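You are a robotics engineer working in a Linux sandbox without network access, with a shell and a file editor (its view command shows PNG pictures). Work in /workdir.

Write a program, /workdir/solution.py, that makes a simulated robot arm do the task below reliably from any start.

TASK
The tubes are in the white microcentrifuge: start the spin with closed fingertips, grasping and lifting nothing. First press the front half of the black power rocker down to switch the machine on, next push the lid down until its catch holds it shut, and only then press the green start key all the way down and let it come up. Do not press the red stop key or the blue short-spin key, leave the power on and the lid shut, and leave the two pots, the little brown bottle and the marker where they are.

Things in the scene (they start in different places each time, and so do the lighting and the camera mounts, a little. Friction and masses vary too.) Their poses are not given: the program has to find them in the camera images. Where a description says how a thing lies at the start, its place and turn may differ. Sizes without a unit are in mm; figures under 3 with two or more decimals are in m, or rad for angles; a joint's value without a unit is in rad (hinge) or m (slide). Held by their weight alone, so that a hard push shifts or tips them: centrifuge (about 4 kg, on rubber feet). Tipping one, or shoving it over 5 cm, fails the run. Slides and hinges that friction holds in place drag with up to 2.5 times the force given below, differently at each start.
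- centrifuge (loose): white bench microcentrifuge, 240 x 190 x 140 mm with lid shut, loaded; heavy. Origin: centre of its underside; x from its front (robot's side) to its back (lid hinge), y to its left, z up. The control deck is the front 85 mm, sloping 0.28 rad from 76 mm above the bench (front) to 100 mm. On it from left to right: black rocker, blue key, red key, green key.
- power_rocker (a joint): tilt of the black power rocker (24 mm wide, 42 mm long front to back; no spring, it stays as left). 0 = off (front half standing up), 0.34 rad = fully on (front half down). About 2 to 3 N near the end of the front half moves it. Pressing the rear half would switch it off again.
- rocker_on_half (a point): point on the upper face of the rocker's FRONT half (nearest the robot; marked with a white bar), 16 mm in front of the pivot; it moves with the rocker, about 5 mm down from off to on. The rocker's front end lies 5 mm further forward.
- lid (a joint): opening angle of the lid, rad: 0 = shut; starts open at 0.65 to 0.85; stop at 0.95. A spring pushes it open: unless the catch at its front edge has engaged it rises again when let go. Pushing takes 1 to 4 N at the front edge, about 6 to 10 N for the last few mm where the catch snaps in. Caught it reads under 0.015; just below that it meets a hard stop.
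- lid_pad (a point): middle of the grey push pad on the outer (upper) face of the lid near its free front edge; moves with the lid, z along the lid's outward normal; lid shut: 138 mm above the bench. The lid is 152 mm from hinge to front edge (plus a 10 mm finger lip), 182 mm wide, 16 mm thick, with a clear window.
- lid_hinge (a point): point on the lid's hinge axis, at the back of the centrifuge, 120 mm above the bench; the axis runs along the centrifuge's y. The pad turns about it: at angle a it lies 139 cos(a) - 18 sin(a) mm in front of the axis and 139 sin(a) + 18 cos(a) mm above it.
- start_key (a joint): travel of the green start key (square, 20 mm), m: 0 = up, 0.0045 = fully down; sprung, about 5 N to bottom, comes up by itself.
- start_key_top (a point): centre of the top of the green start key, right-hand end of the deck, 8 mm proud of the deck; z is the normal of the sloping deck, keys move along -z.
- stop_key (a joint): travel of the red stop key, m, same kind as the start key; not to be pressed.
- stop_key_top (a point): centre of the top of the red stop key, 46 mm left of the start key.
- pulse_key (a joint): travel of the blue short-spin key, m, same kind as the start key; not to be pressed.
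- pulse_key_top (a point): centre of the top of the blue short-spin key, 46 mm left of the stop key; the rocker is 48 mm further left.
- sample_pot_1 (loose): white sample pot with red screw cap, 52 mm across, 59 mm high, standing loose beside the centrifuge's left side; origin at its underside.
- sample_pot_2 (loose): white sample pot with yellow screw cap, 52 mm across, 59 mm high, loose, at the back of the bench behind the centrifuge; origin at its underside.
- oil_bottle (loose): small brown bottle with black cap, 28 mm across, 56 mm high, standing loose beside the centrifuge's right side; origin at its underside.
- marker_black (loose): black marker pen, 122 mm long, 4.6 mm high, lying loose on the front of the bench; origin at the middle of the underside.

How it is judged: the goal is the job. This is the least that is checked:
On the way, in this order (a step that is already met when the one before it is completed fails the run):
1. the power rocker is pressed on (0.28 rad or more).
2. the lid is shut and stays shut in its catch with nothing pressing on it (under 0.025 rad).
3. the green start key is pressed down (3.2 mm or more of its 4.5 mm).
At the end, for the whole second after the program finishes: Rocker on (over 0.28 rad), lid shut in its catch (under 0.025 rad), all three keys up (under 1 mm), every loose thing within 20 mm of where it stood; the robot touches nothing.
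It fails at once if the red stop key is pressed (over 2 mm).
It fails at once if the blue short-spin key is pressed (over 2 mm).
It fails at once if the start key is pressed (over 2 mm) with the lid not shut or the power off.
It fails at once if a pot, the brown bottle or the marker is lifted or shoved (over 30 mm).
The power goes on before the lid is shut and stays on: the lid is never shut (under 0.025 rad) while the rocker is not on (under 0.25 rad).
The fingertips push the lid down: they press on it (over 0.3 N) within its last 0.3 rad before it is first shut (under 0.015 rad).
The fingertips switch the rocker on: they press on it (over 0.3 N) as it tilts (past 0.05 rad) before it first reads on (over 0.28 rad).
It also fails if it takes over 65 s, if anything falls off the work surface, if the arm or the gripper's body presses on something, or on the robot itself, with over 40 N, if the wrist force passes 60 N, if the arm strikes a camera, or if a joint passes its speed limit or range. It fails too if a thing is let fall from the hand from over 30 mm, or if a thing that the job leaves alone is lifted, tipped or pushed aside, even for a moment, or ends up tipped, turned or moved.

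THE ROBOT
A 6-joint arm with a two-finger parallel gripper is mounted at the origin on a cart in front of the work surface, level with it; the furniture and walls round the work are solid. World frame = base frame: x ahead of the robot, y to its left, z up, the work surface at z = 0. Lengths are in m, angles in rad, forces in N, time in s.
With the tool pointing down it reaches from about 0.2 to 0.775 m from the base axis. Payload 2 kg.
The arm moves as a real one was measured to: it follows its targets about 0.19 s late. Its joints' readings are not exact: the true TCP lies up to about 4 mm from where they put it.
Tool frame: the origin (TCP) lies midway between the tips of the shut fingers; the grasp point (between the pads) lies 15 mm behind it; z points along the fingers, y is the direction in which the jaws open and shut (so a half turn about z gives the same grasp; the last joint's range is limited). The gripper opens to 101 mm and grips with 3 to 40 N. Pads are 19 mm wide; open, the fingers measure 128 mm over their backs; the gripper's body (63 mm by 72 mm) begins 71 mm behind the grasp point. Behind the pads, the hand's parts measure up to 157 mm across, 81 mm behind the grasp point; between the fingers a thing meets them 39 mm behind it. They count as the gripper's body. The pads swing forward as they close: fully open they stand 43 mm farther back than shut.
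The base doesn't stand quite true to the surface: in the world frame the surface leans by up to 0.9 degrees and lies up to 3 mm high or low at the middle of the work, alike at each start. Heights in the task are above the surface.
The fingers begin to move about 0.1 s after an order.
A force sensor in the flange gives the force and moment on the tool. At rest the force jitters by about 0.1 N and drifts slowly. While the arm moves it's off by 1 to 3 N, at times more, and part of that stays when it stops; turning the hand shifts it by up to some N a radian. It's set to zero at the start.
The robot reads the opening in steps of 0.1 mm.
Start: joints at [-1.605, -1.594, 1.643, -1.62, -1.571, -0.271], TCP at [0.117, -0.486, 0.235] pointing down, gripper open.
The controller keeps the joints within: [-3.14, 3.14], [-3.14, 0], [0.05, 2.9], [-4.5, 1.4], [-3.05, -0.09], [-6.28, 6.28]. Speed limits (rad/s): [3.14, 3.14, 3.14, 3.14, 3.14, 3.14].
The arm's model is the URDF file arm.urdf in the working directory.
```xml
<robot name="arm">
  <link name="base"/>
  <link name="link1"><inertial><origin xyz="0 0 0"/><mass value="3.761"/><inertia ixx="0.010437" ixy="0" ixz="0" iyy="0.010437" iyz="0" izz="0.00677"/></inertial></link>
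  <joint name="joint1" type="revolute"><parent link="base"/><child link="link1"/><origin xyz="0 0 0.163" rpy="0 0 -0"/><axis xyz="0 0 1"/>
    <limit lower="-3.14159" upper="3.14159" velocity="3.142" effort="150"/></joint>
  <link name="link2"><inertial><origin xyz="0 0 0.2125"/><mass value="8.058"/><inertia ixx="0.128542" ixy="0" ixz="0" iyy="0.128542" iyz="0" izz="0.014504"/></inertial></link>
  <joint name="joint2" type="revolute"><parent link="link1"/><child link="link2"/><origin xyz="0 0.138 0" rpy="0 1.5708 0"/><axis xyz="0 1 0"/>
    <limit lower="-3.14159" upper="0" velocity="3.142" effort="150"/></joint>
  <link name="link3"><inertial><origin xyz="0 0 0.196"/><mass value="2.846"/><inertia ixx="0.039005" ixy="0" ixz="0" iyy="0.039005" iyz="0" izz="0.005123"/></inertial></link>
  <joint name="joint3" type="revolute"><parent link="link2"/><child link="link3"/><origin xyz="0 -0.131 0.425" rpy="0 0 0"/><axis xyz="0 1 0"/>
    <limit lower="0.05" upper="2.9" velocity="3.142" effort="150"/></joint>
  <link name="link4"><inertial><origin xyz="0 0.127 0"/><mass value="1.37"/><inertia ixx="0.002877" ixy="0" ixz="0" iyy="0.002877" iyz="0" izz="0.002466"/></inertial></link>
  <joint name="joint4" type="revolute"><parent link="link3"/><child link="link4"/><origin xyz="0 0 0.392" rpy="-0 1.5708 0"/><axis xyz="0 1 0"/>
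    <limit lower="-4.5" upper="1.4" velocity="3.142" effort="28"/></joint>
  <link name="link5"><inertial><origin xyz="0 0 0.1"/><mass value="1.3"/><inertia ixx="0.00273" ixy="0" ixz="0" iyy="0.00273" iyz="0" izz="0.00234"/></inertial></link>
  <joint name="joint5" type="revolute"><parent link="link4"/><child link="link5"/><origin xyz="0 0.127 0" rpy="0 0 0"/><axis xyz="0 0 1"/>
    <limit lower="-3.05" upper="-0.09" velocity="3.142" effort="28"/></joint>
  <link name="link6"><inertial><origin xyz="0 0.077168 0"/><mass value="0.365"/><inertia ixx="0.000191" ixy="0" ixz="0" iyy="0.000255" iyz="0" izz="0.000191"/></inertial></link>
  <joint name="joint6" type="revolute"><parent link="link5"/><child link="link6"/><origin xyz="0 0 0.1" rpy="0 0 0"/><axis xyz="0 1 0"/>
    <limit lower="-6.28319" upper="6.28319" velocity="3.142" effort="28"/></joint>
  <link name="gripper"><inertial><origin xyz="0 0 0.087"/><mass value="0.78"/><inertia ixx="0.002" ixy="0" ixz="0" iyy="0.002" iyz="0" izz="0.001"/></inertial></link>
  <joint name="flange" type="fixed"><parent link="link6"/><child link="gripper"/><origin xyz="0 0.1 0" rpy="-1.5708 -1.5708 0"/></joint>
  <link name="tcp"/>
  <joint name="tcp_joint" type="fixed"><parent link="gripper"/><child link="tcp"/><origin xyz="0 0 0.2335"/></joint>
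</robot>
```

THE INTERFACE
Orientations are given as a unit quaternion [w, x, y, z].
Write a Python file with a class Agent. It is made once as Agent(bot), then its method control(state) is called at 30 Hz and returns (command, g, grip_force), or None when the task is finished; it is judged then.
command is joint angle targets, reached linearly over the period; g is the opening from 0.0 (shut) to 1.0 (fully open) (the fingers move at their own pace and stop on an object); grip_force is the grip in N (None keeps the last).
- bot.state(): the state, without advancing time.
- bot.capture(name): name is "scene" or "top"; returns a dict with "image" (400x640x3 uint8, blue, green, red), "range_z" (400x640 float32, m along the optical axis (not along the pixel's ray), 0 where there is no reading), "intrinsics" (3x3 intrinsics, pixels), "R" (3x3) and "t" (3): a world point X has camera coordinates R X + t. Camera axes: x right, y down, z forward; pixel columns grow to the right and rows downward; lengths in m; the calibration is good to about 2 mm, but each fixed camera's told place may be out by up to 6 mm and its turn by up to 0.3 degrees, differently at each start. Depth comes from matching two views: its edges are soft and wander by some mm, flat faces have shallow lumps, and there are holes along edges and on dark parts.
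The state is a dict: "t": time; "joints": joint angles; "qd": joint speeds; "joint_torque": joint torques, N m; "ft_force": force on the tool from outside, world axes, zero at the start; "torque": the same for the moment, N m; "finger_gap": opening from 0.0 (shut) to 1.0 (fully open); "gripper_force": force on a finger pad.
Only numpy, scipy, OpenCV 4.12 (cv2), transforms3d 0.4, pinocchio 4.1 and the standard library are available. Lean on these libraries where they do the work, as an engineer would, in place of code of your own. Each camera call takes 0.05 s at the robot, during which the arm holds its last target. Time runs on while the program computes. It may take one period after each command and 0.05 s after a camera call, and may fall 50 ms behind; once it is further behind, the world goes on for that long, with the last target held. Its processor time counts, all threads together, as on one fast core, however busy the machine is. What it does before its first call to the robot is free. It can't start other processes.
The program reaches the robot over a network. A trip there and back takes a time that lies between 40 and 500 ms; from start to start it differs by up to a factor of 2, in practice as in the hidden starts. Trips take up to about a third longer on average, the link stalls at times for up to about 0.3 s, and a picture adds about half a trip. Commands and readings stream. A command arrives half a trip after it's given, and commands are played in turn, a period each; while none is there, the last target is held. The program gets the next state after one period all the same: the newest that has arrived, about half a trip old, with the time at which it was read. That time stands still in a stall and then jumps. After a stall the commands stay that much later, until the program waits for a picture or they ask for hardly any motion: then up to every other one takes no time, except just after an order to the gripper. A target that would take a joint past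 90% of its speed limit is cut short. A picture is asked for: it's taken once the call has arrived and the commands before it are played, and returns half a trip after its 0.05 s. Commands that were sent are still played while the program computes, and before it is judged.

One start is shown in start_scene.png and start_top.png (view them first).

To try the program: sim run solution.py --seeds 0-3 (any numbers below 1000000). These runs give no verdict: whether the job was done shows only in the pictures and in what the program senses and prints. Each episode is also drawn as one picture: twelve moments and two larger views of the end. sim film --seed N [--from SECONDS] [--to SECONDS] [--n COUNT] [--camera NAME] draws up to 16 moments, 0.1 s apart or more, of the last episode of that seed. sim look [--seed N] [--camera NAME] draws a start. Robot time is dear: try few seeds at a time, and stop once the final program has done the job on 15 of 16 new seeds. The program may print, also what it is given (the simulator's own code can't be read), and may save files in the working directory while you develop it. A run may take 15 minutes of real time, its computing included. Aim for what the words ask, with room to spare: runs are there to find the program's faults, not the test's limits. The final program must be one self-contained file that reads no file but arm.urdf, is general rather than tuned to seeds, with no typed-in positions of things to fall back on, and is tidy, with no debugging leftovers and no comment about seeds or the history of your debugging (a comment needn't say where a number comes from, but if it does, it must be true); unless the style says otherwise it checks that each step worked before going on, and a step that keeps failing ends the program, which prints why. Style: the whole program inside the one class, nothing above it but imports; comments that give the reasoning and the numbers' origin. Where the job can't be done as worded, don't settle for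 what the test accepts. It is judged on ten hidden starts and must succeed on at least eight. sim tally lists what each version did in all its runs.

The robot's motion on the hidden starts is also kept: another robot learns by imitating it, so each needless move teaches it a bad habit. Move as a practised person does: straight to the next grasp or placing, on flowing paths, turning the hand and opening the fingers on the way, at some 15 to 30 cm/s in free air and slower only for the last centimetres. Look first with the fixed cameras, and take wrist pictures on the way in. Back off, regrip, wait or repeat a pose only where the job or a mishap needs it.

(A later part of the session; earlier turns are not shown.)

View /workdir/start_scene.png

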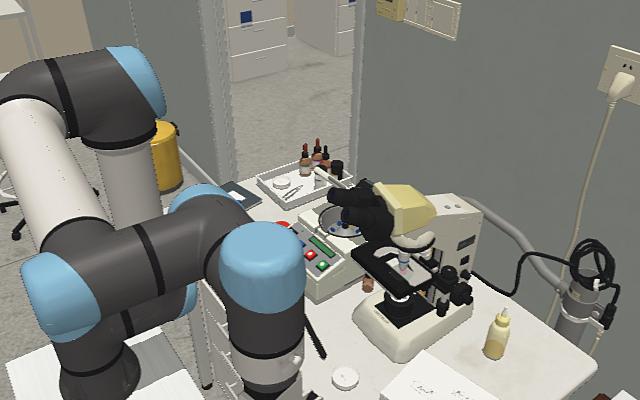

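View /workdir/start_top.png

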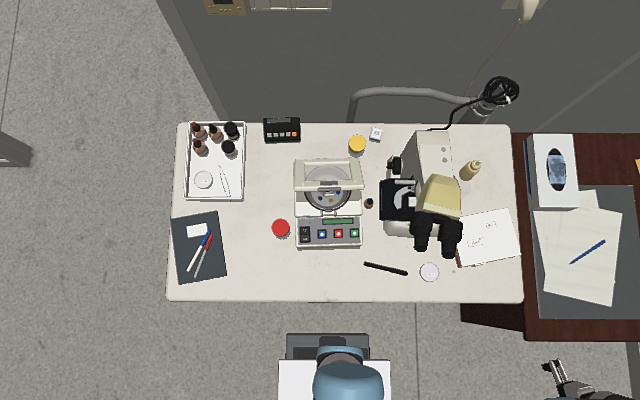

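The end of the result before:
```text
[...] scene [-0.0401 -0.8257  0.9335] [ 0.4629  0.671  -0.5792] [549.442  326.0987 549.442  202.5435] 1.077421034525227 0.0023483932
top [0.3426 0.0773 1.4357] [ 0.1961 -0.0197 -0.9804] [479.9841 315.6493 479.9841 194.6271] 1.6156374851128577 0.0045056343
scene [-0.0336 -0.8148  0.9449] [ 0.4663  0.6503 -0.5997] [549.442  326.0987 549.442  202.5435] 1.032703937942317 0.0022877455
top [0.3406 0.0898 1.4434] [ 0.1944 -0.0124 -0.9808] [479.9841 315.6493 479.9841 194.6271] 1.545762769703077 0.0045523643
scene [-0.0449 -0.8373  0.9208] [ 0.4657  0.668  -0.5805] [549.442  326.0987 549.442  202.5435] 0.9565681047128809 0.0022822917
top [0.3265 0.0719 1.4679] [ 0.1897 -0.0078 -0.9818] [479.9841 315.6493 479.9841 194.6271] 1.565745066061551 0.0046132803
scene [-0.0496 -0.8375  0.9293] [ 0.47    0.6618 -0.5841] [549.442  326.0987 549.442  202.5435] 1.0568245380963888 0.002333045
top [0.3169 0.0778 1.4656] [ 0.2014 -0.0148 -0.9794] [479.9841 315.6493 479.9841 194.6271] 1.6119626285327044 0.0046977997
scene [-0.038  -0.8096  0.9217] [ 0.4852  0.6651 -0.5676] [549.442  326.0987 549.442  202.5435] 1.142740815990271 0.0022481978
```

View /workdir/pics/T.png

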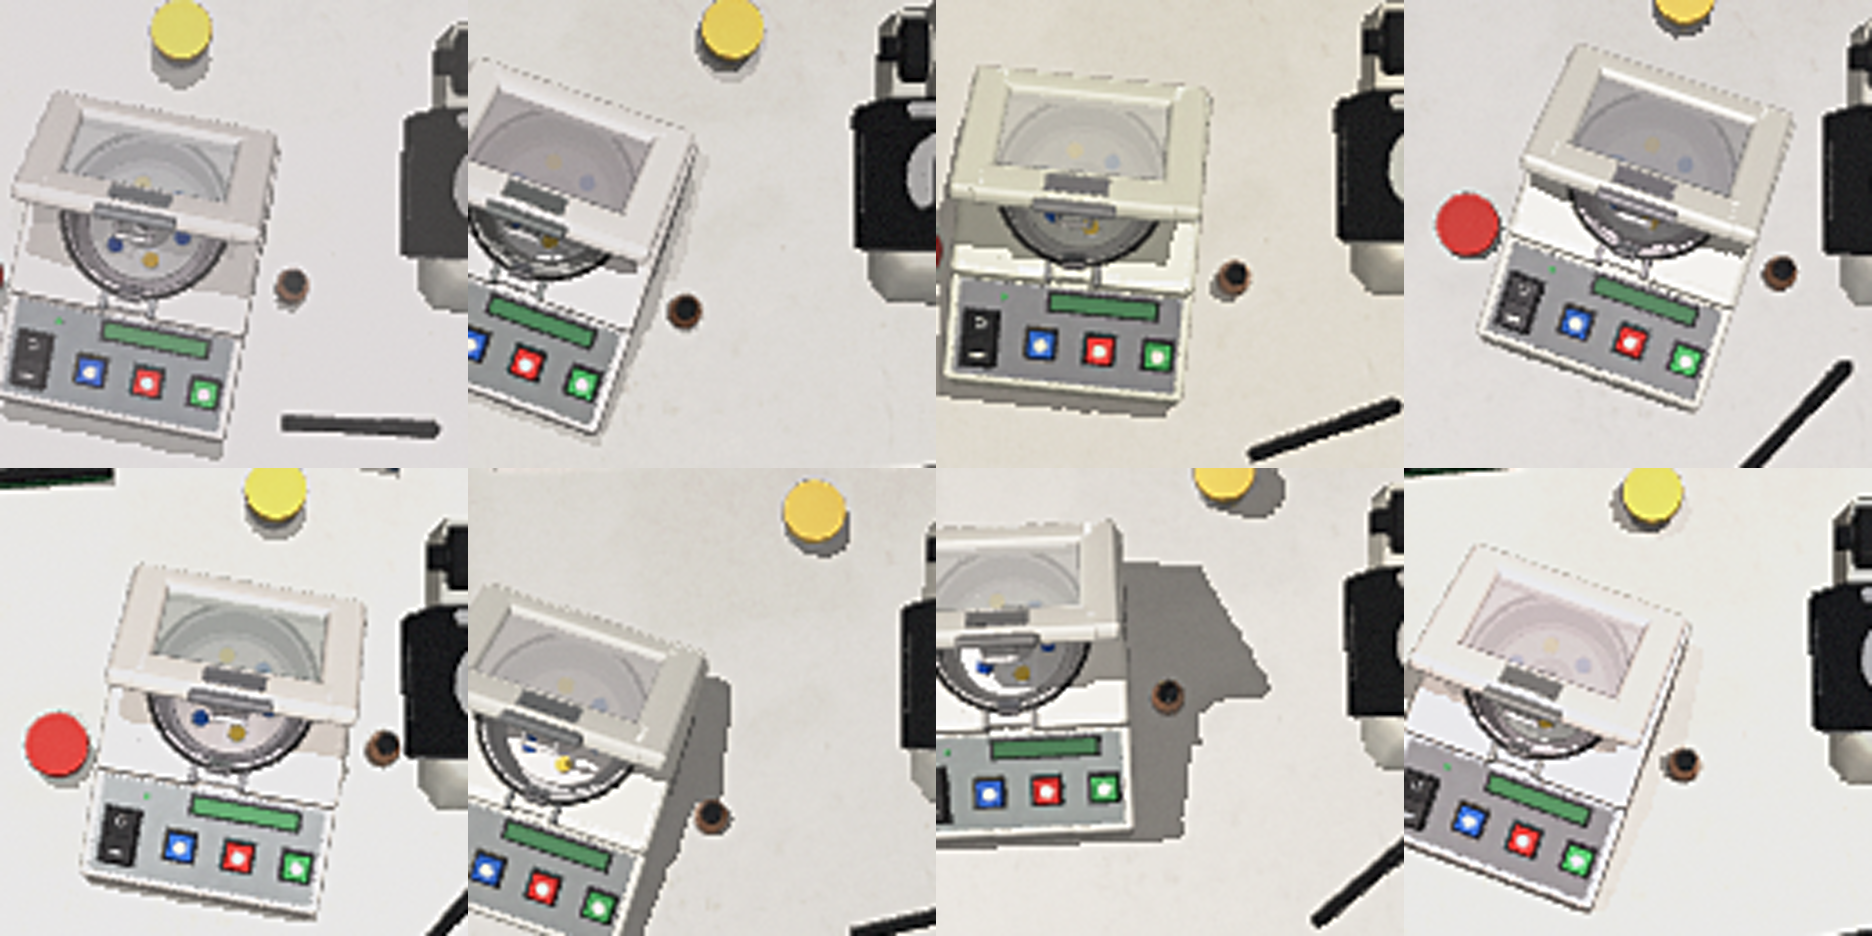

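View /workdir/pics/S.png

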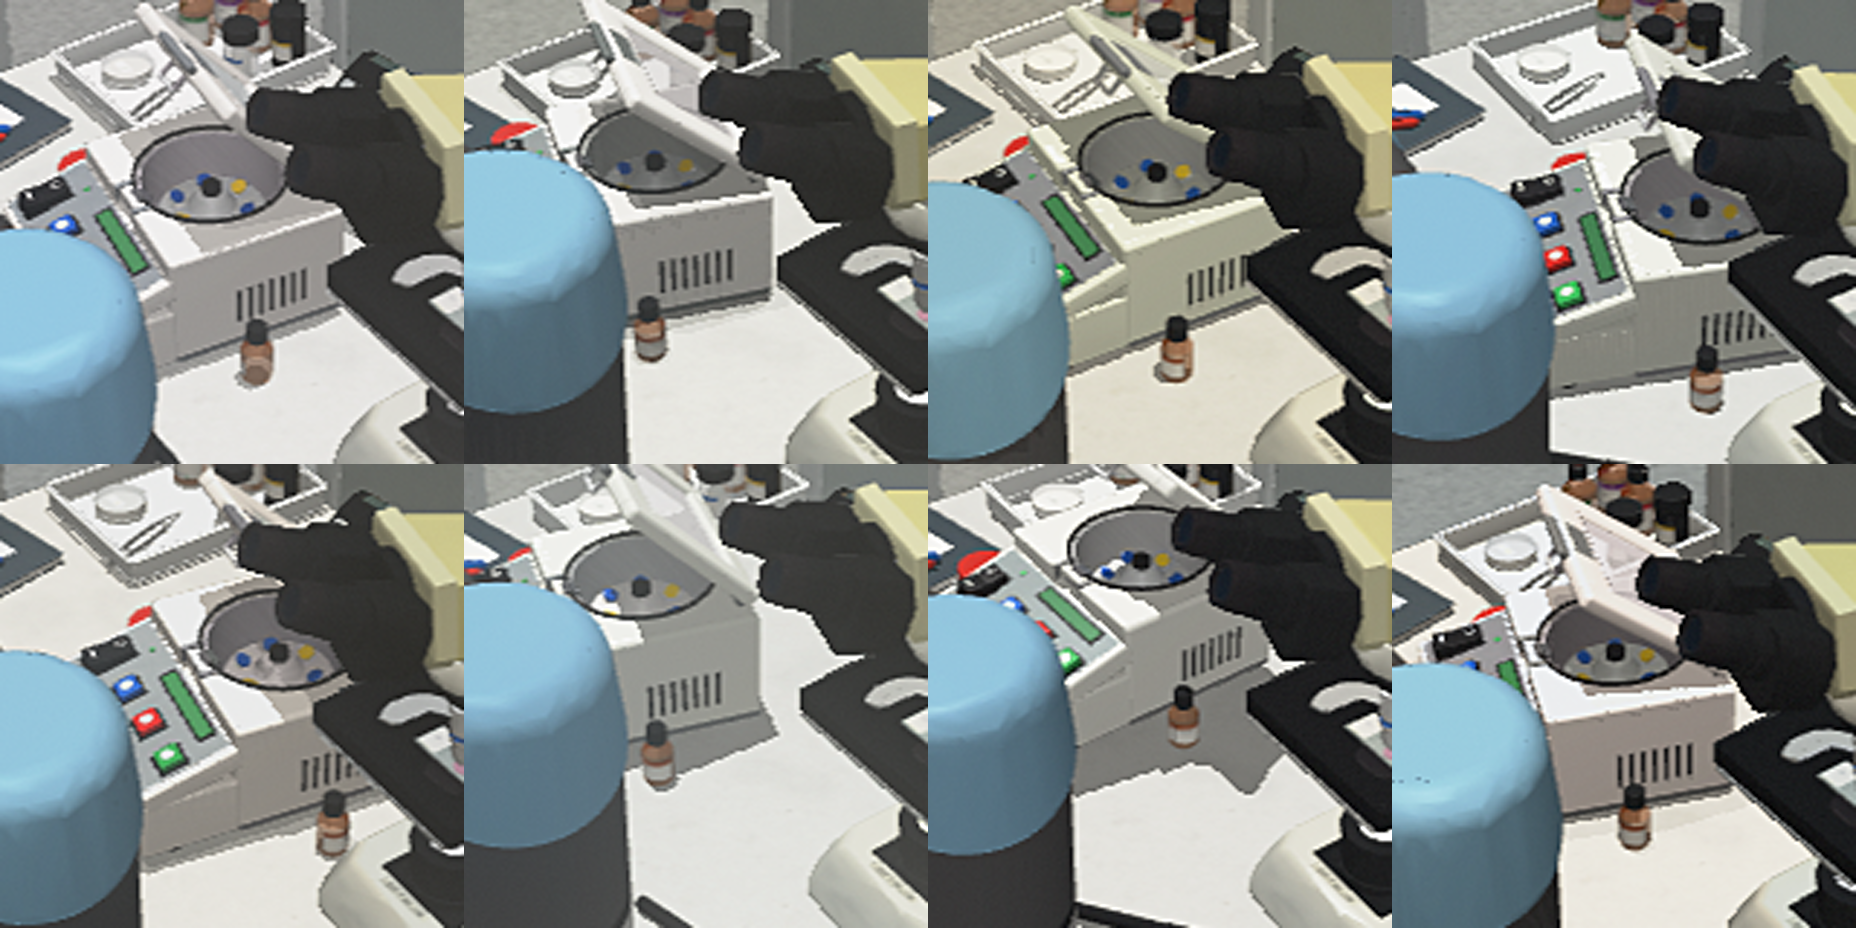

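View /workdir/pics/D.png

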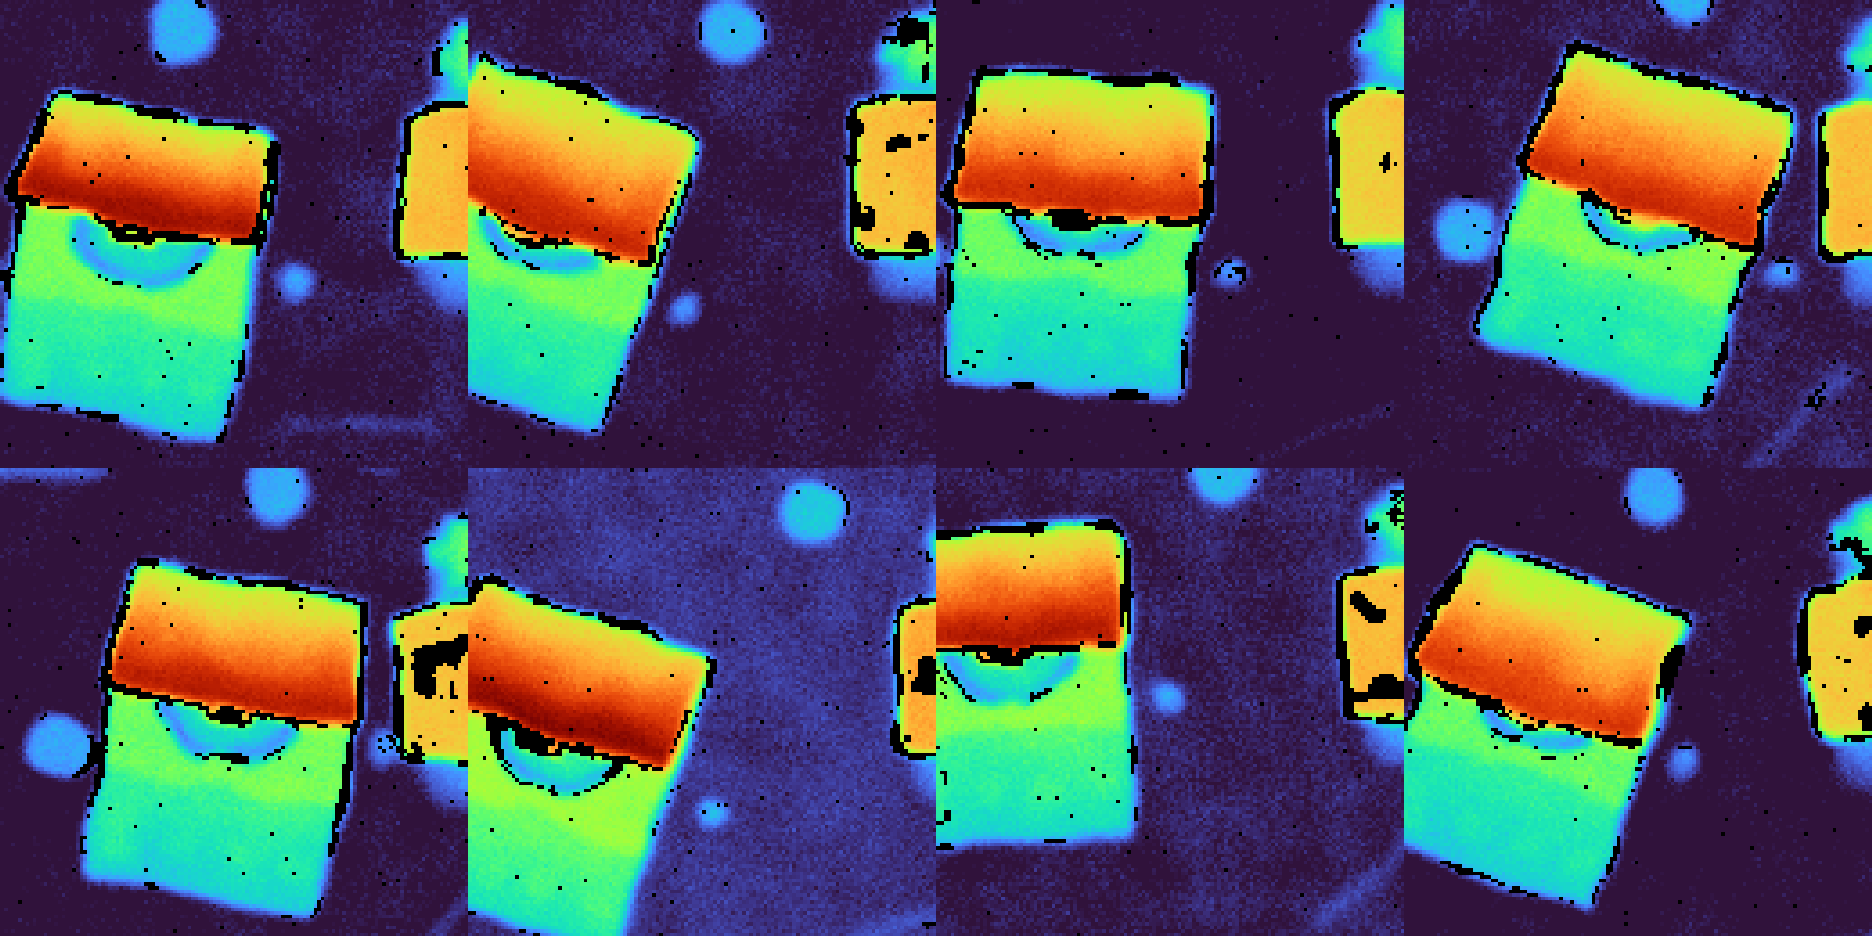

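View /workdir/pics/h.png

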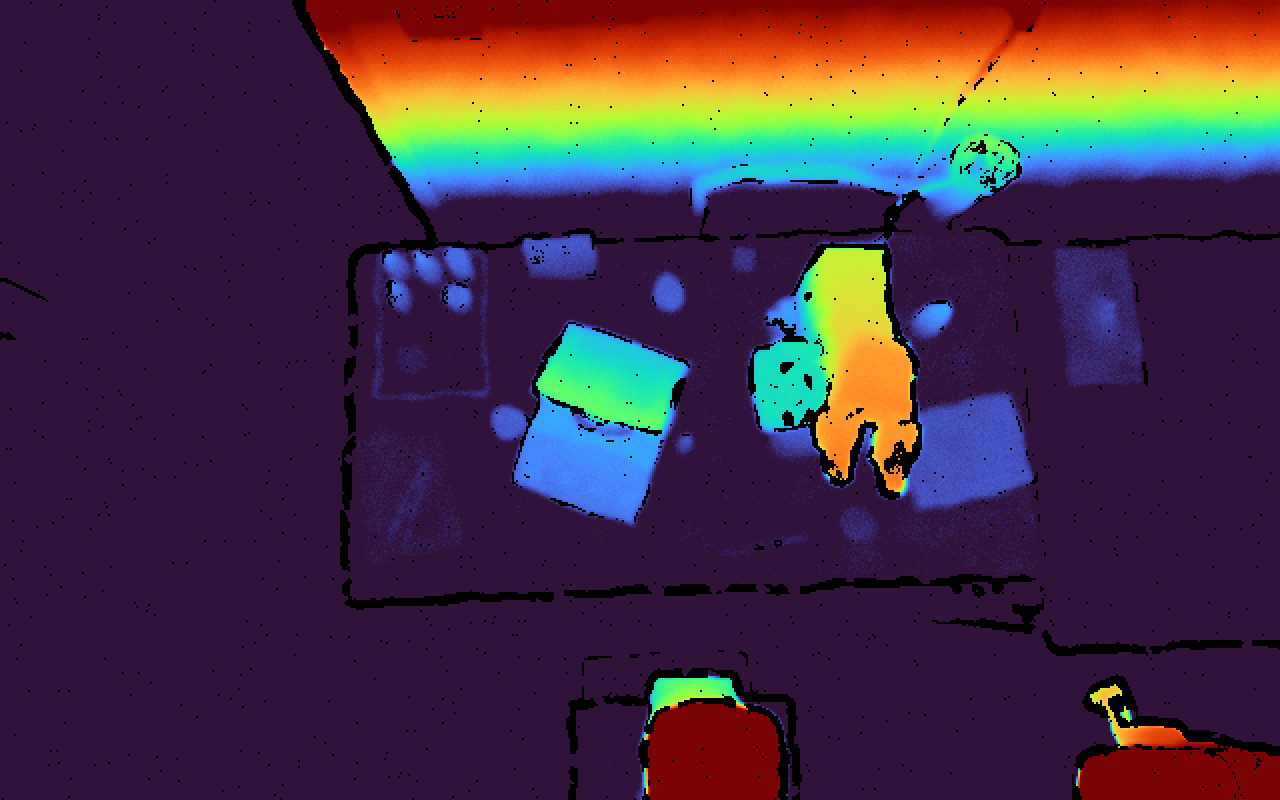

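```bash
cd /workdir; cat > per.py <<'E'
import numpy as np,pickle,glob,cv2,itertools
np.set_printoptions(precision=4,suppress=True,linewidth=150)
def cloud(c):
    v,u=np.mgrid[:400,:640];K=c['intrinsics'];z=c['range_z']
    return (np.stack([(u-K[0,2])/K[0,0]*z,(v-K[1,2])/K[1,1]*z,z],-1)-c['t'])@c['R']
def onz(c,uv,z):
    o=-c['R'].T@c['t'];d=c['R'].T@np.linalg.solve(c['intrinsics'],[*uv,1]);return o+d*(z-o[2])/d[2]
def proj(c,P):
    p=(P@c['R'].T+c['t'])@c['intrinsics'].T;return p[...,:2]/p[...,2:]
def keys(c,z=0.094):
    im=c['image'].astype(np.float32);out=[]
    for ch in (0,2,1):
        s=im[...,ch]-np.delete(im,ch,2).max(2)
        n,l,st,ce=cv2.connectedComponentsWithStats((s>35).astype(np.uint8))
        L=[]
        for i in range(1,n):
            if 12<=st[i,4]<=130:
                m=cv2.moments(cv2.convexHull(np.argwhere(l==i)[:,::-1].astype(np.float32)))
                if m['m00']>0: L.append(onz(c,(m['m10']/m['m00'],m['m01']/m['m00']),z))
        out.append(L)
    best=None
    for b,r,g in itertools.product(*out):
        e=abs(np.linalg.norm(b-g)-.092)+np.linalg.norm((b+g)/2-r)
        if e<.012 and (best is None or e<best[0]):best=(e,np.array([b,r,g]))
    return best
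if __name__=='__main__':
  acc=[];prof=[]
  for f in sorted(glob.glob('data/c_*')):
    d=pickle.load(open(f,'rb'))
    for c in d['top'][:2]:
        e,k=keys(c);y=k[0]-k[2];L=np.linalg.norm(y);y/=L;x=np.cross(y,[0,0,1]);o=k.mean(0)
        print(f,round(e,4),o,round(L,4),round(np.arctan2(x[1],x[0]),3))
    s=keys(d['scene'][0])
    if s:print('  scene',s[1].mean(0)-o)
    for n in ['top','scene']:
        P=cloud(d[n][0]).reshape(-1,3);P=P[(abs(P[:,2])<.03)&(P[:,0]>.3)&(P[:,0]<.8)&(abs(P[:,1])<.5)]
        A=np.c_[P[:,0]-.5,P[:,1]-.1,np.ones(len(P))];m=np.ones(len(P),bool)
        for i in range(6):
            w=np.linalg.lstsq(A[m],P[m,2],rcond=None)[0];m=abs(A@w-P[:,2])<.006
        print('  plane',n,w)
    a,b=np.mgrid[.25:-.07:-.0004,.13:-.13:-.0004]
    G=o+a[...,None]*x+b[...,None]*y;G[...,2]+=np.minimum(a,.05)*np.tan(.28)
    acc.append(cv2.remap(c['image'],proj(c,G).astype(np.float32),None,cv2.INTER_CUBIC))
    P=cloud(c)[c['range_z']>0]-o*[1,1,0];Q=np.c_[P@x,P@y,P[:,2]]
    m=(abs(Q[:,1])<.075)&(Q[:,0]>.125)&(Q[:,0]<.19);w=np.polyfit(Q[m,0]-.2,Q[m,2],1);print('  lid',np.arctan(-w[0]),w[1])
  cv2.imwrite('pics/A.png',np.hstack([np.mean(acc,0),acc[0]]).astype(np.uint8))
E
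python3 per.py
```

View /workdir/pics/A.png

```text
data/c_0.036530.pkl 0.0011 [0.4349 0.0771 0.094 ] 0.0916 -0.167
data/c_0.036530.pkl 0.0011 [0.4349 0.077  0.094 ] 0.0916 -0.167
  plane top [ 0.0048 -0.0114 -0.001 ]
  plane scene [ 0.0123 -0.0001  0.002 ]
  lid 0.7695904736405986 0.14368161498224163
data/c_0.042471.pkl 0.0012 [0.4553 0.1357 0.094 ] 0.0914 -0.353
data/c_0.042471.pkl 0.0007 [0.4551 0.1357 0.094 ] 0.0916 -0.358
  plane top [ 0.0113 -0.0071 -0.0003]
  plane scene [ 0.0038 -0.0055 -0.0012]
  lid 0.6989069355340257 0.13480388032007395
data/c_0.065198.pkl 0.0019 [0.4525 0.074  0.094 ] 0.0912 -0.114
data/c_0.065198.pkl 0.0019 [0.4525 0.074  0.094 ] 0.0912 -0.116
  plane top [ 0.0049 -0.0034 -0.0055]
  plane scene [ 0.0091 -0.0011  0.0062]
  lid 0.6629308003034968 0.13781477860731087
data/c_0.067272.pkl 0.0018 [0.4721 0.0278 0.094 ] 0.0908 -0.344
data/c_0.067272.pkl 0.0017 [0.4721 0.0279 0.094 ] 0.0909 -0.344
  scene [-0.0038 -0.0011 -0.    ]
  plane top [ 0.0031 -0.0126  0.0009]
  plane scene [ 0.0098 -0.0074 -0.0035]
  lid 0.6390103533263181 0.14061396555311534
data/c_0.068886.pkl 0.0015 [0.4588 0.0134 0.094 ] 0.0912 -0.205
data/c_0.068886.pkl 0.0017 [0.4589 0.0134 0.094 ] 0.0912 -0.205
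  scene [-0.0014 -0.0032 -0.    ]
  plane top [ 0.0027 -0.0094 -0.0021]
  plane scene [ 0.003  -0.0059  0.0031]
  lid 0.7678839841280242 0.13650707377468452
data/c_0.070036.pkl 0.0009 [0.4322 0.1571 0.094 ] 0.0915 -0.318
data/c_0.070036.pkl 0.0009 [0.4322 0.1571 0.094 ] 0.0915 -0.318
  plane top [ 0.0036 -0.0086  0.011 ]
  plane scene [-0.0021 -0.0074  0.0031]
  lid 0.8205369564576731 0.14070229662189432
data/c_0.077875.pkl 0.0019 [0.4922 0.1224 0.094 ] 0.0907 0.018
data/c_0.077875.pkl 0.0019 [0.4922 0.1224 0.094 ] 0.0907 0.018
  plane top [ 0.0064 -0.0068  0.0037]
  plane scene [ 0.0055 -0.0033  0.0025]
  lid 0.7562126868625914 0.14083759697902773
data/c_0.079147.pkl 0.0014 [0.4598 0.1135 0.094 ] 0.091 -0.387
data/c_0.079147.pkl 0.0014 [0.4598 0.1135 0.094 ] 0.091 -0.39
  plane top [ 0.0023 -0.0098 -0.0048]
  plane scene [ 0.0053 -0.0036  0.0019]
  lid 0.605915139925164 0.12737062351953138
```

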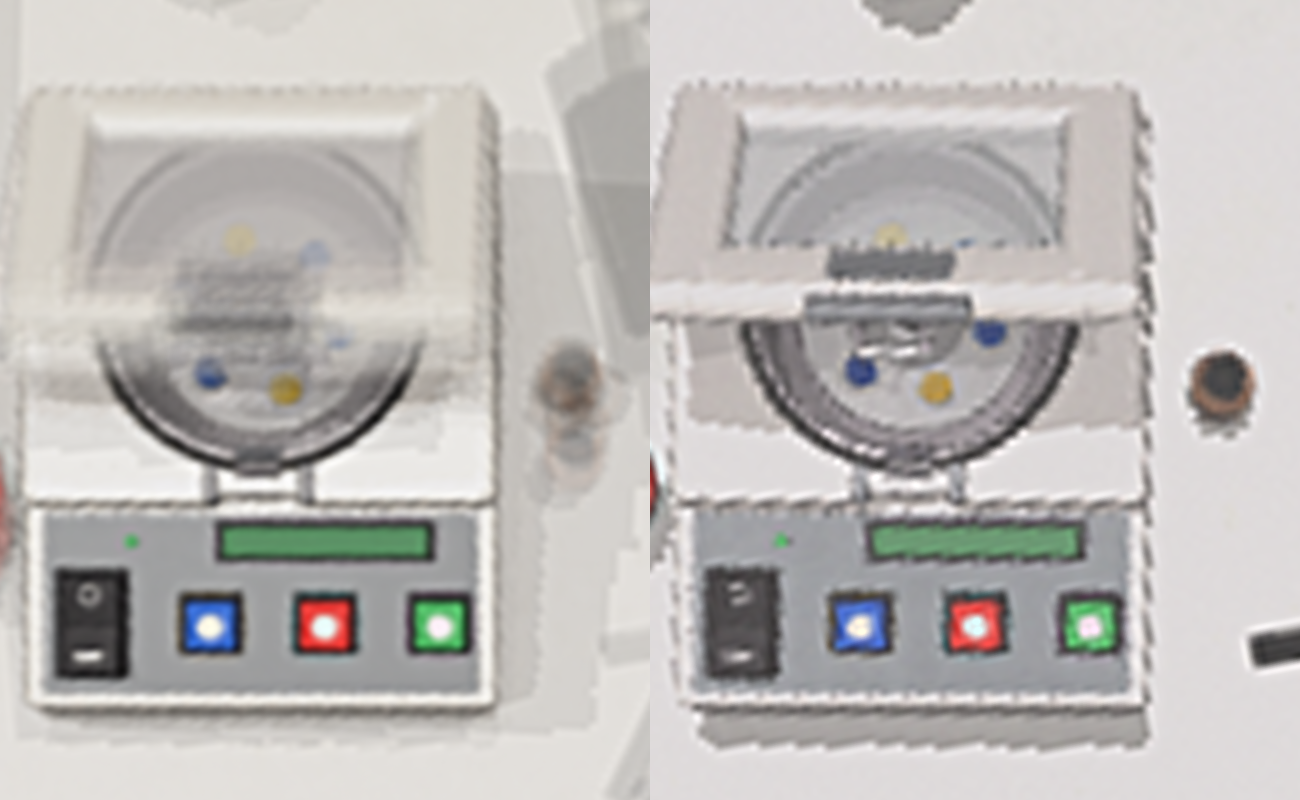

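```bash
cd /workdir; cat > m.py <<'E'
from per import *
import pinocchio as pin
m=pin.buildModelFromUrdf('arm.urdf');D=m.createData()
pin.framesForwardKinematics(m,D,np.array([-1.605,-1.594,1.643,-1.62,-1.571,-0.271]));print(D.oMf[m.getFrameId('tcp')])
for f in sorted(glob.glob('data/c_*'))[:4]:
    d=pickle.load(open(f,'rb'));c=d['top'][0];P=cloud(c)[c['range_z']>0]
    for z in (.1,.2,.3):
        Q=P[(P[:,2]>z)&(P[:,0]>.25)&(P[:,0]<.8)&(P[:,1]<-.09)&(P[:,1]>-.5)];print(z,np.percentile(Q,.3,0),np.percentile(Q,99.7,0))
E
python3 m.py
cat > probe.py <<'E'
import numpy as np,pickle,cv2,itertools,pinocchio as pin
from scipy.spatial.transform import Rotation as Ro
E
sed -n '3,/^if __name/p' per.py | head -n -1 >> probe.py
cat >> probe.py <<'E'
class Agent:
    def __init__(s,bot):
        s.bot=bot;s.m=pin.buildModelFromUrdf('arm.urdf');s.d=s.m.createData();s.f=s.m.getFrameId('tcp');s.g=s.run()
    def fk(s,q):
        pin.framesForwardKinematics(s.m,s.d,q);return s.d.oMf[s.f].copy()
    def ik(s,p,R):
        q=s.q.copy()
        for i in range(4):
            e=pin.log6(s.fk(q).actInv(pin.SE3(R,p))).vector
            q+=np.linalg.solve(pin.computeFrameJacobian(s.m,s.d,q,s.f),e)
        s.q=q
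    def control(s,st):
        s.st=st
        try: next(s.g)
        except StopIteration: return None
        return s.q,0.,20
    def mv(s,p,R,T):
        a=s.fk(s.q);w=pin.log3(a.rotation.T@R);n=int(T*30)
        for i in range(1,n+1):
            u=i/n;u=u*u*(3-2*u);s.ik(a.translation+(p-a.translation)*u,a.rotation@pin.exp3(w*u));yield
        for i in range(18):yield
    def run(s):
        s.q=s.st['joints'].copy();c=s.bot.capture('top');e,k=keys(c)
        y=k[0]-k[2];y/=np.linalg.norm(y);z=np.array([0,0,1.]);x=np.cross(y,z);o=k.mean(0)
        out=dict(top0=c,scene0=s.bot.capture('scene'),L=[],o=o,x=x,y=y)
        R0=s.fk(s.q).rotation
        def Rt(t,sg=1):
            zz=-z*np.cos(t)+x*np.sin(t);return np.c_[np.cross(sg*y,zz),sg*y,zz]
        sg=np.sign((pin.exp3(z*1.6)@R0[:,1])@y)
        for t,h,T,sp in((.28,.04,3.5,0),(.55,.04,1,0),(.1,.04,1.,0),(.28,.05,2,1.57)):
            yield from s.mv(o+.094*y-.02*x+h*z,Rt(t,sg)@pin.exp3(z*sp),T)
            out['L'].append(dict(st=s.st,T=s.fk(s.st['joints']).homogeneous,top=s.bot.capture('top'),scene=s.bot.capture('scene')));print(s.q,s.st['ft_force'])
        pickle.dump(out,open('data/p_%.6f.pkl'%c['t'][0],'wb'))
E
```

```text
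  R =
    0.234593    -0.972094 -0.000213839
   -0.972094    -0.234593 -0.000190109
 0.000134638  0.000252469           -1
  p =  0.117379 -0.486034  0.235204

0.1 [ 0.4187 -0.4053  0.1019] [ 0.7436 -0.1198  0.3929]
0.2 [ 0.4175 -0.285   0.205 ] [ 0.744  -0.1602  0.3933]
0.3 [ 0.4175 -0.2814  0.3002] [ 0.6962 -0.16    0.3937]
0.1 [ 0.4208 -0.4007  0.1021] [ 0.7697 -0.1194  0.391 ]
0.2 [ 0.4199 -0.285   0.2048] [ 0.7559 -0.1614  0.3917]
0.3 [ 0.4196 -0.2764  0.3003] [ 0.69   -0.1612  0.3922]
0.1 [ 0.4164 -0.3932  0.1009] [ 0.7504 -0.1126  0.3876]
0.2 [ 0.4151 -0.2856  0.2034] [ 0.7471 -0.1544  0.3879]
0.3 [ 0.4147 -0.2713  0.3004] [ 0.6647 -0.154   0.3885]
0.1 [ 0.4271 -0.4078  0.1018] [ 0.7634 -0.0974  0.3953]
0.2 [ 0.426  -0.2859  0.2035] [ 0.7585 -0.1646  0.3959]
0.3 [ 0.4257 -0.2805  0.3003] [ 0.6972 -0.1643  0.3965]
```

```bash
cd /workdir; sed -i 's/s.ik(a.translation+(p-a.translation)\*u,/s.ik(a.translation+(p-a.translation)*u+(T>3)*4*u*(1-u)*np.array([-.03,.02,.05]),/' probe.py; sim run probe.py --seeds 3; ls pics data
cat > v2.py <<'E'
from per import *
import sys
d=pickle.load(open(sorted(glob.glob('data/p_*'))[0],'rb'));rows=[]
for n in ['top','scene']:
    r=[];r2=[]
    for L in d['L']:
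        c=L[n];p=proj(c,L['T'][:3,3]);u,v=np.round(p).astype(int)
        im=cv2.resize(c['image'][v-50:v+30,u-40:u+40],None,fx=6,fy=6,interpolation=0)
        z0=(c['R']@L['T'][:3,3]+c['t'])[2];z=c['range_z'][v-50:v+30,u-40:u+40]
        h=cv2.applyColorMap(np.clip((z-z0)*1000+128,0,255).astype(np.uint8),cv2.COLORMAP_TURBO);h[z==0]=0
        h=cv2.resize(h,None,fx=6,fy=6,interpolation=0)
        for i in (im,h):cv2.circle(i,tuple(((p-[u-40,v-50]+.5)*6).astype(int)),3,(255,0,255),-1)
        r.append(im);r2.append(h)
    rows+=[np.hstack(r)]+([np.hstack(r2)] if n=='scene' else [])
cv2.imwrite('pics/P.png',np.vstack(rows))
E
python3 v2.py
```

View /workdir/pics/P.png

```text
seed 3: ran (12.81 s)
  peaks (forces smoothed over 0.04 s; joint_speed as a share of its limit): {'wrist_N': 0.48, 'joint_speed': 0.38}
  printed:
    [ 0.05012211 -1.69074794  2.10031159 -2.23992137 -1.67703415  0.37993982] [-1.55900171 -0.28146143 -0.51151841]
    [ 0.14372496 -1.74815546  2.31546272 -2.63456583 -1.81810466  0.42443809] [-0.34717491 -0.17687428 -1.44401508]
    [ 6.70490021e-04 -1.60668313e+00  1.94821758e+00 -2.00650415e+00
     -1.60450273e+00  3.42778207e-01] [-1.10593434 -0.02835168 -1.39536306]
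    [ 0.05012328 -1.7011815   2.08157669 -2.21075486 -1.67703923  1.94994074] [ 0.61459865 -0.7686109  -1.19306419]
seed 3 drawn, picture: /workdir/pics/film_9_3.png
1 run
data:
c_0.036530.pkl
c_0.042471.pkl
c_0.065198.pkl
c_0.067272.pkl
c_0.068886.pkl
c_0.070036.pkl
c_0.077875.pkl
c_0.079147.pkl
p_0.067272.pkl

pics:
A.png
D.png
S.png
T.png
film_9_3.png
h.png
```

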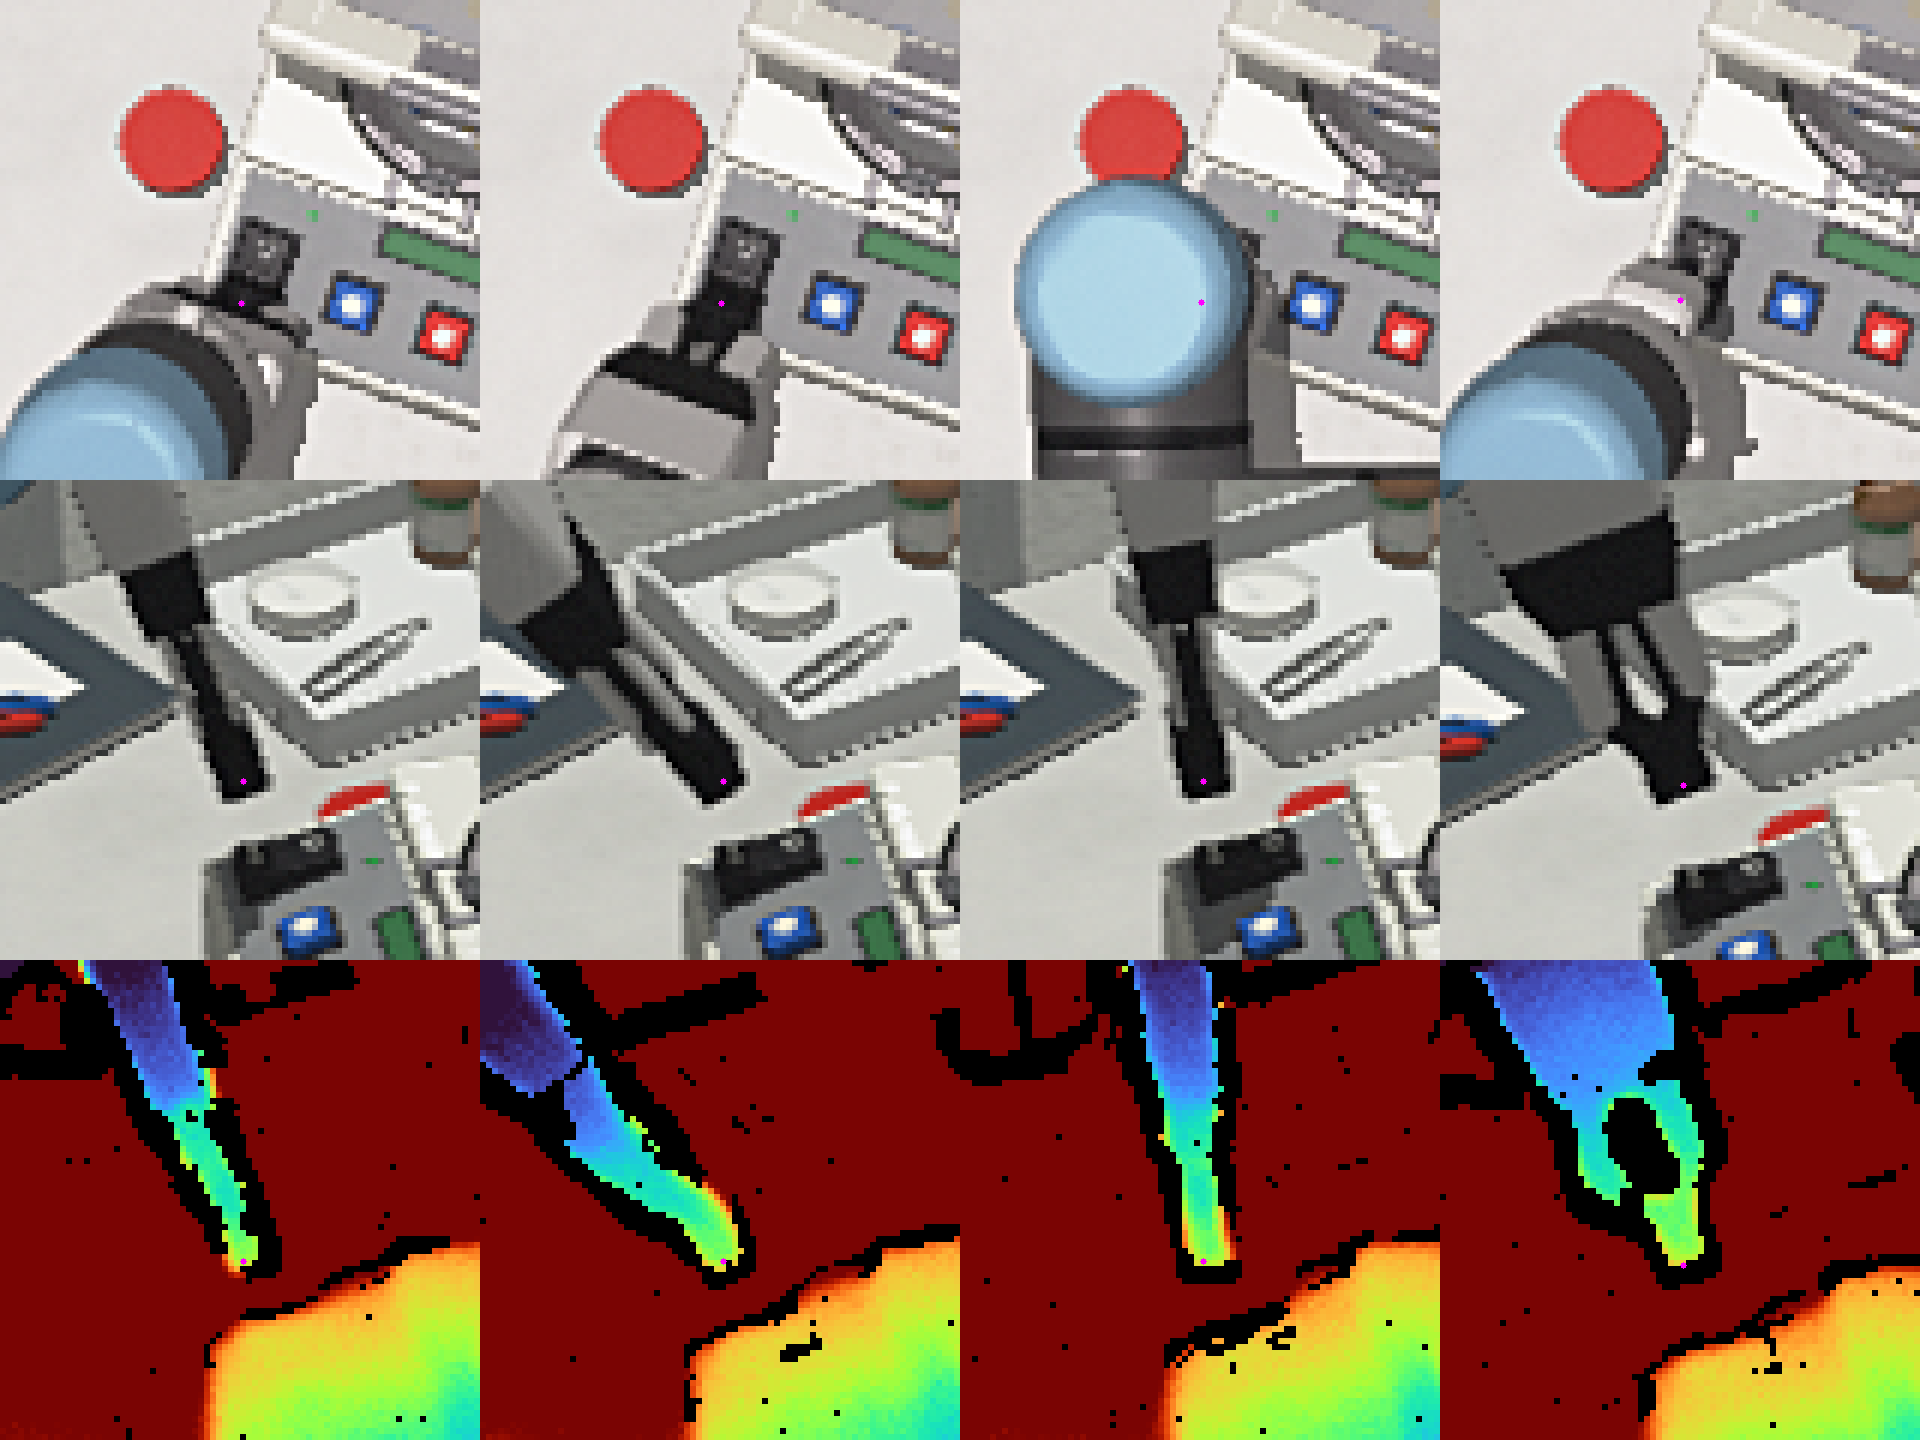

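View /workdir/pics/film_9_3.png

```bash
cd /workdir; sim film --seed 3 --camera x; cat > v3.py <<'E'
from per import *
from scipy.optimize import least_squares
d=pickle.load(open(sorted(glob.glob('data/p_*'))[0],'rb'))
def res(w,show=False):
    out=[];ims=[]
    for L in d['L']:
        c=L['scene'];T=L['T']
        B=np.array(list(itertools.product((-w[2],w[2]),(-w[3],w[3]),(0,-30))))/1000
        uv=proj(c,B@T[:3,:3].T+T[:3,3])+w[:2]
        from scipy.spatial import ConvexHull
        E=ConvexHull(uv).equations
        u,v=np.round(proj(c,T[:3,3])).astype(int);V,U=np.mgrid[v-4:v+6,u-8:u+8]
        sd=(np.stack([U,V],-1)@E[:,:2].T+E[:,2]).max(-1)
        g=c['image'][V,U].mean(-1);out.append((1/(1+np.exp(-sd*4))-np.clip((g-20)/170,0,1)).ravel())
    return np.concatenate(out)
r=least_squares(res,[0,0,9.5,8]);print(r.x,r.cost)
c=d['L'][0]['scene'];u,v=np.round(proj(c,d['L'][0]['T'][:3,3])).astype(int);print(c['image'][v-14:v+6,u-10:u+8].max(-1))
print(keys(c),d['o'])
E
python3 v3.py
```

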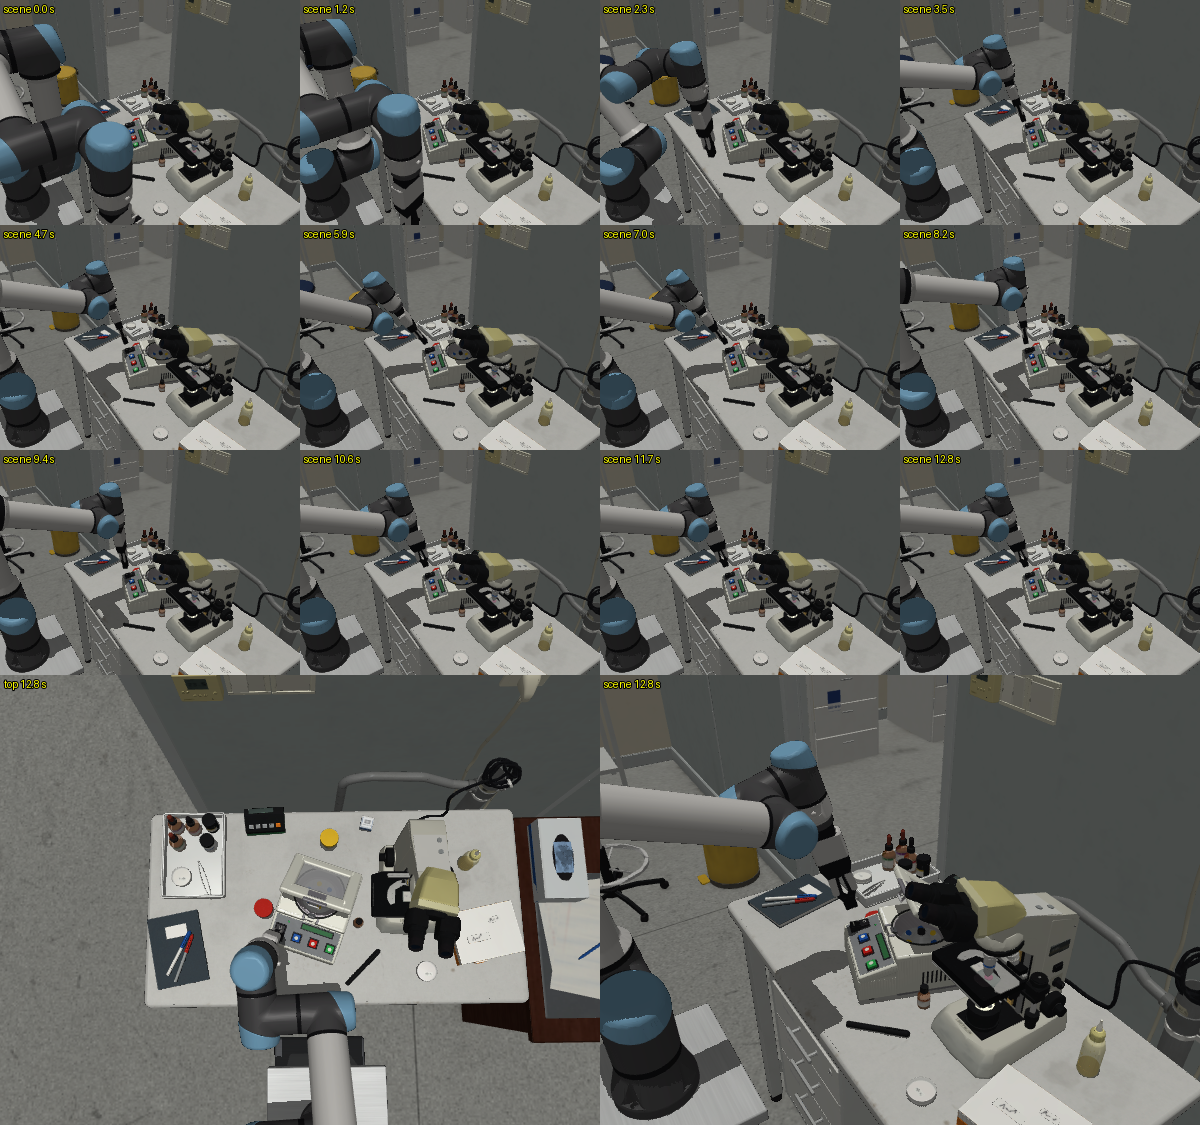

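```text
[-0.1396 -0.6126  9.6275 12.6852] 1.6366429256542618
[[111  93  45  13  18  20  15  78 121 119 106  90 101 111 109 109 107 104]
 [146  89  47  15  18  19  19  43  92  96 160 194  85  99 110 102 100 109]
 [155 103  89  10  25  28  21  48  95  95  79 173 187  81 125 139  83 102]
 [199 140  92  54  22  19  22  17  82 118  85 154 229 179 102 120  80  94]
 [215 181  83  45  15  21  19  18  30  56  46 108 194 221 178  71  83 103]
 [208 195 140  87  13  21  20  22  19  21  20  74 170 220 204 149  78 101]
 [208 190 143 108  25  16  19  23  20  19  16   6 149 221 211 215 177  79]
 [206 212 182  82   5  18  22  23  23  22  16   9  73 163 211 206 212 172]
 [205 209 219 183   0  15  20  20  20  25  23  13  35 153 217 204 206 210]
 [203 205 215 193  92  13  22  20  23  23  19  15   4 153 223 206 203 206]
 [204 204 210 182  80   5  18  24  23  23  26  19   6  73 163 209 202 202]
 [204 203 207 218 180   0  16  22  24  22  22  20  16  73 168 215 204 201]
 [202 203 207 213 186  84   8  18  26  23  20  21  15  10 149 219 204 200]
 [205 204 204 208 218 180   0  16  22  25  22  21  20   5  67 159 206 199]
 [204 202 200 201 211 188  89   8  23  23  22  20  17   5  63 157 207 201]
 [203 200 201 202 208 182  80   7  15  19  13  12   2  19 103 178 206 199]
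 [200 200 202 202 205 215 178   0   4   0   0  64 133 187 215 206 201 199]
 [200 202 202 201 205 210 183  78  73 106 165 222 212 206 203 200 200 198]
 [198 198 200 202 203 206 212 214 216 214 210 206 201 199 200 199 199 200]
 [199 201 200 201 201 200 204 206 206 204 202 198 198 197 199 199 200 201]]
(np.float64(0.002395414245915816), array([[ 0.4832,  0.0696,  0.094 ],
       [ 0.4674,  0.026 ,  0.094 ],
       [ 0.453 , -0.016 ,  0.094 ]])) [0.4721 0.0278 0.094 ]
refused: cameras: scene, top
```

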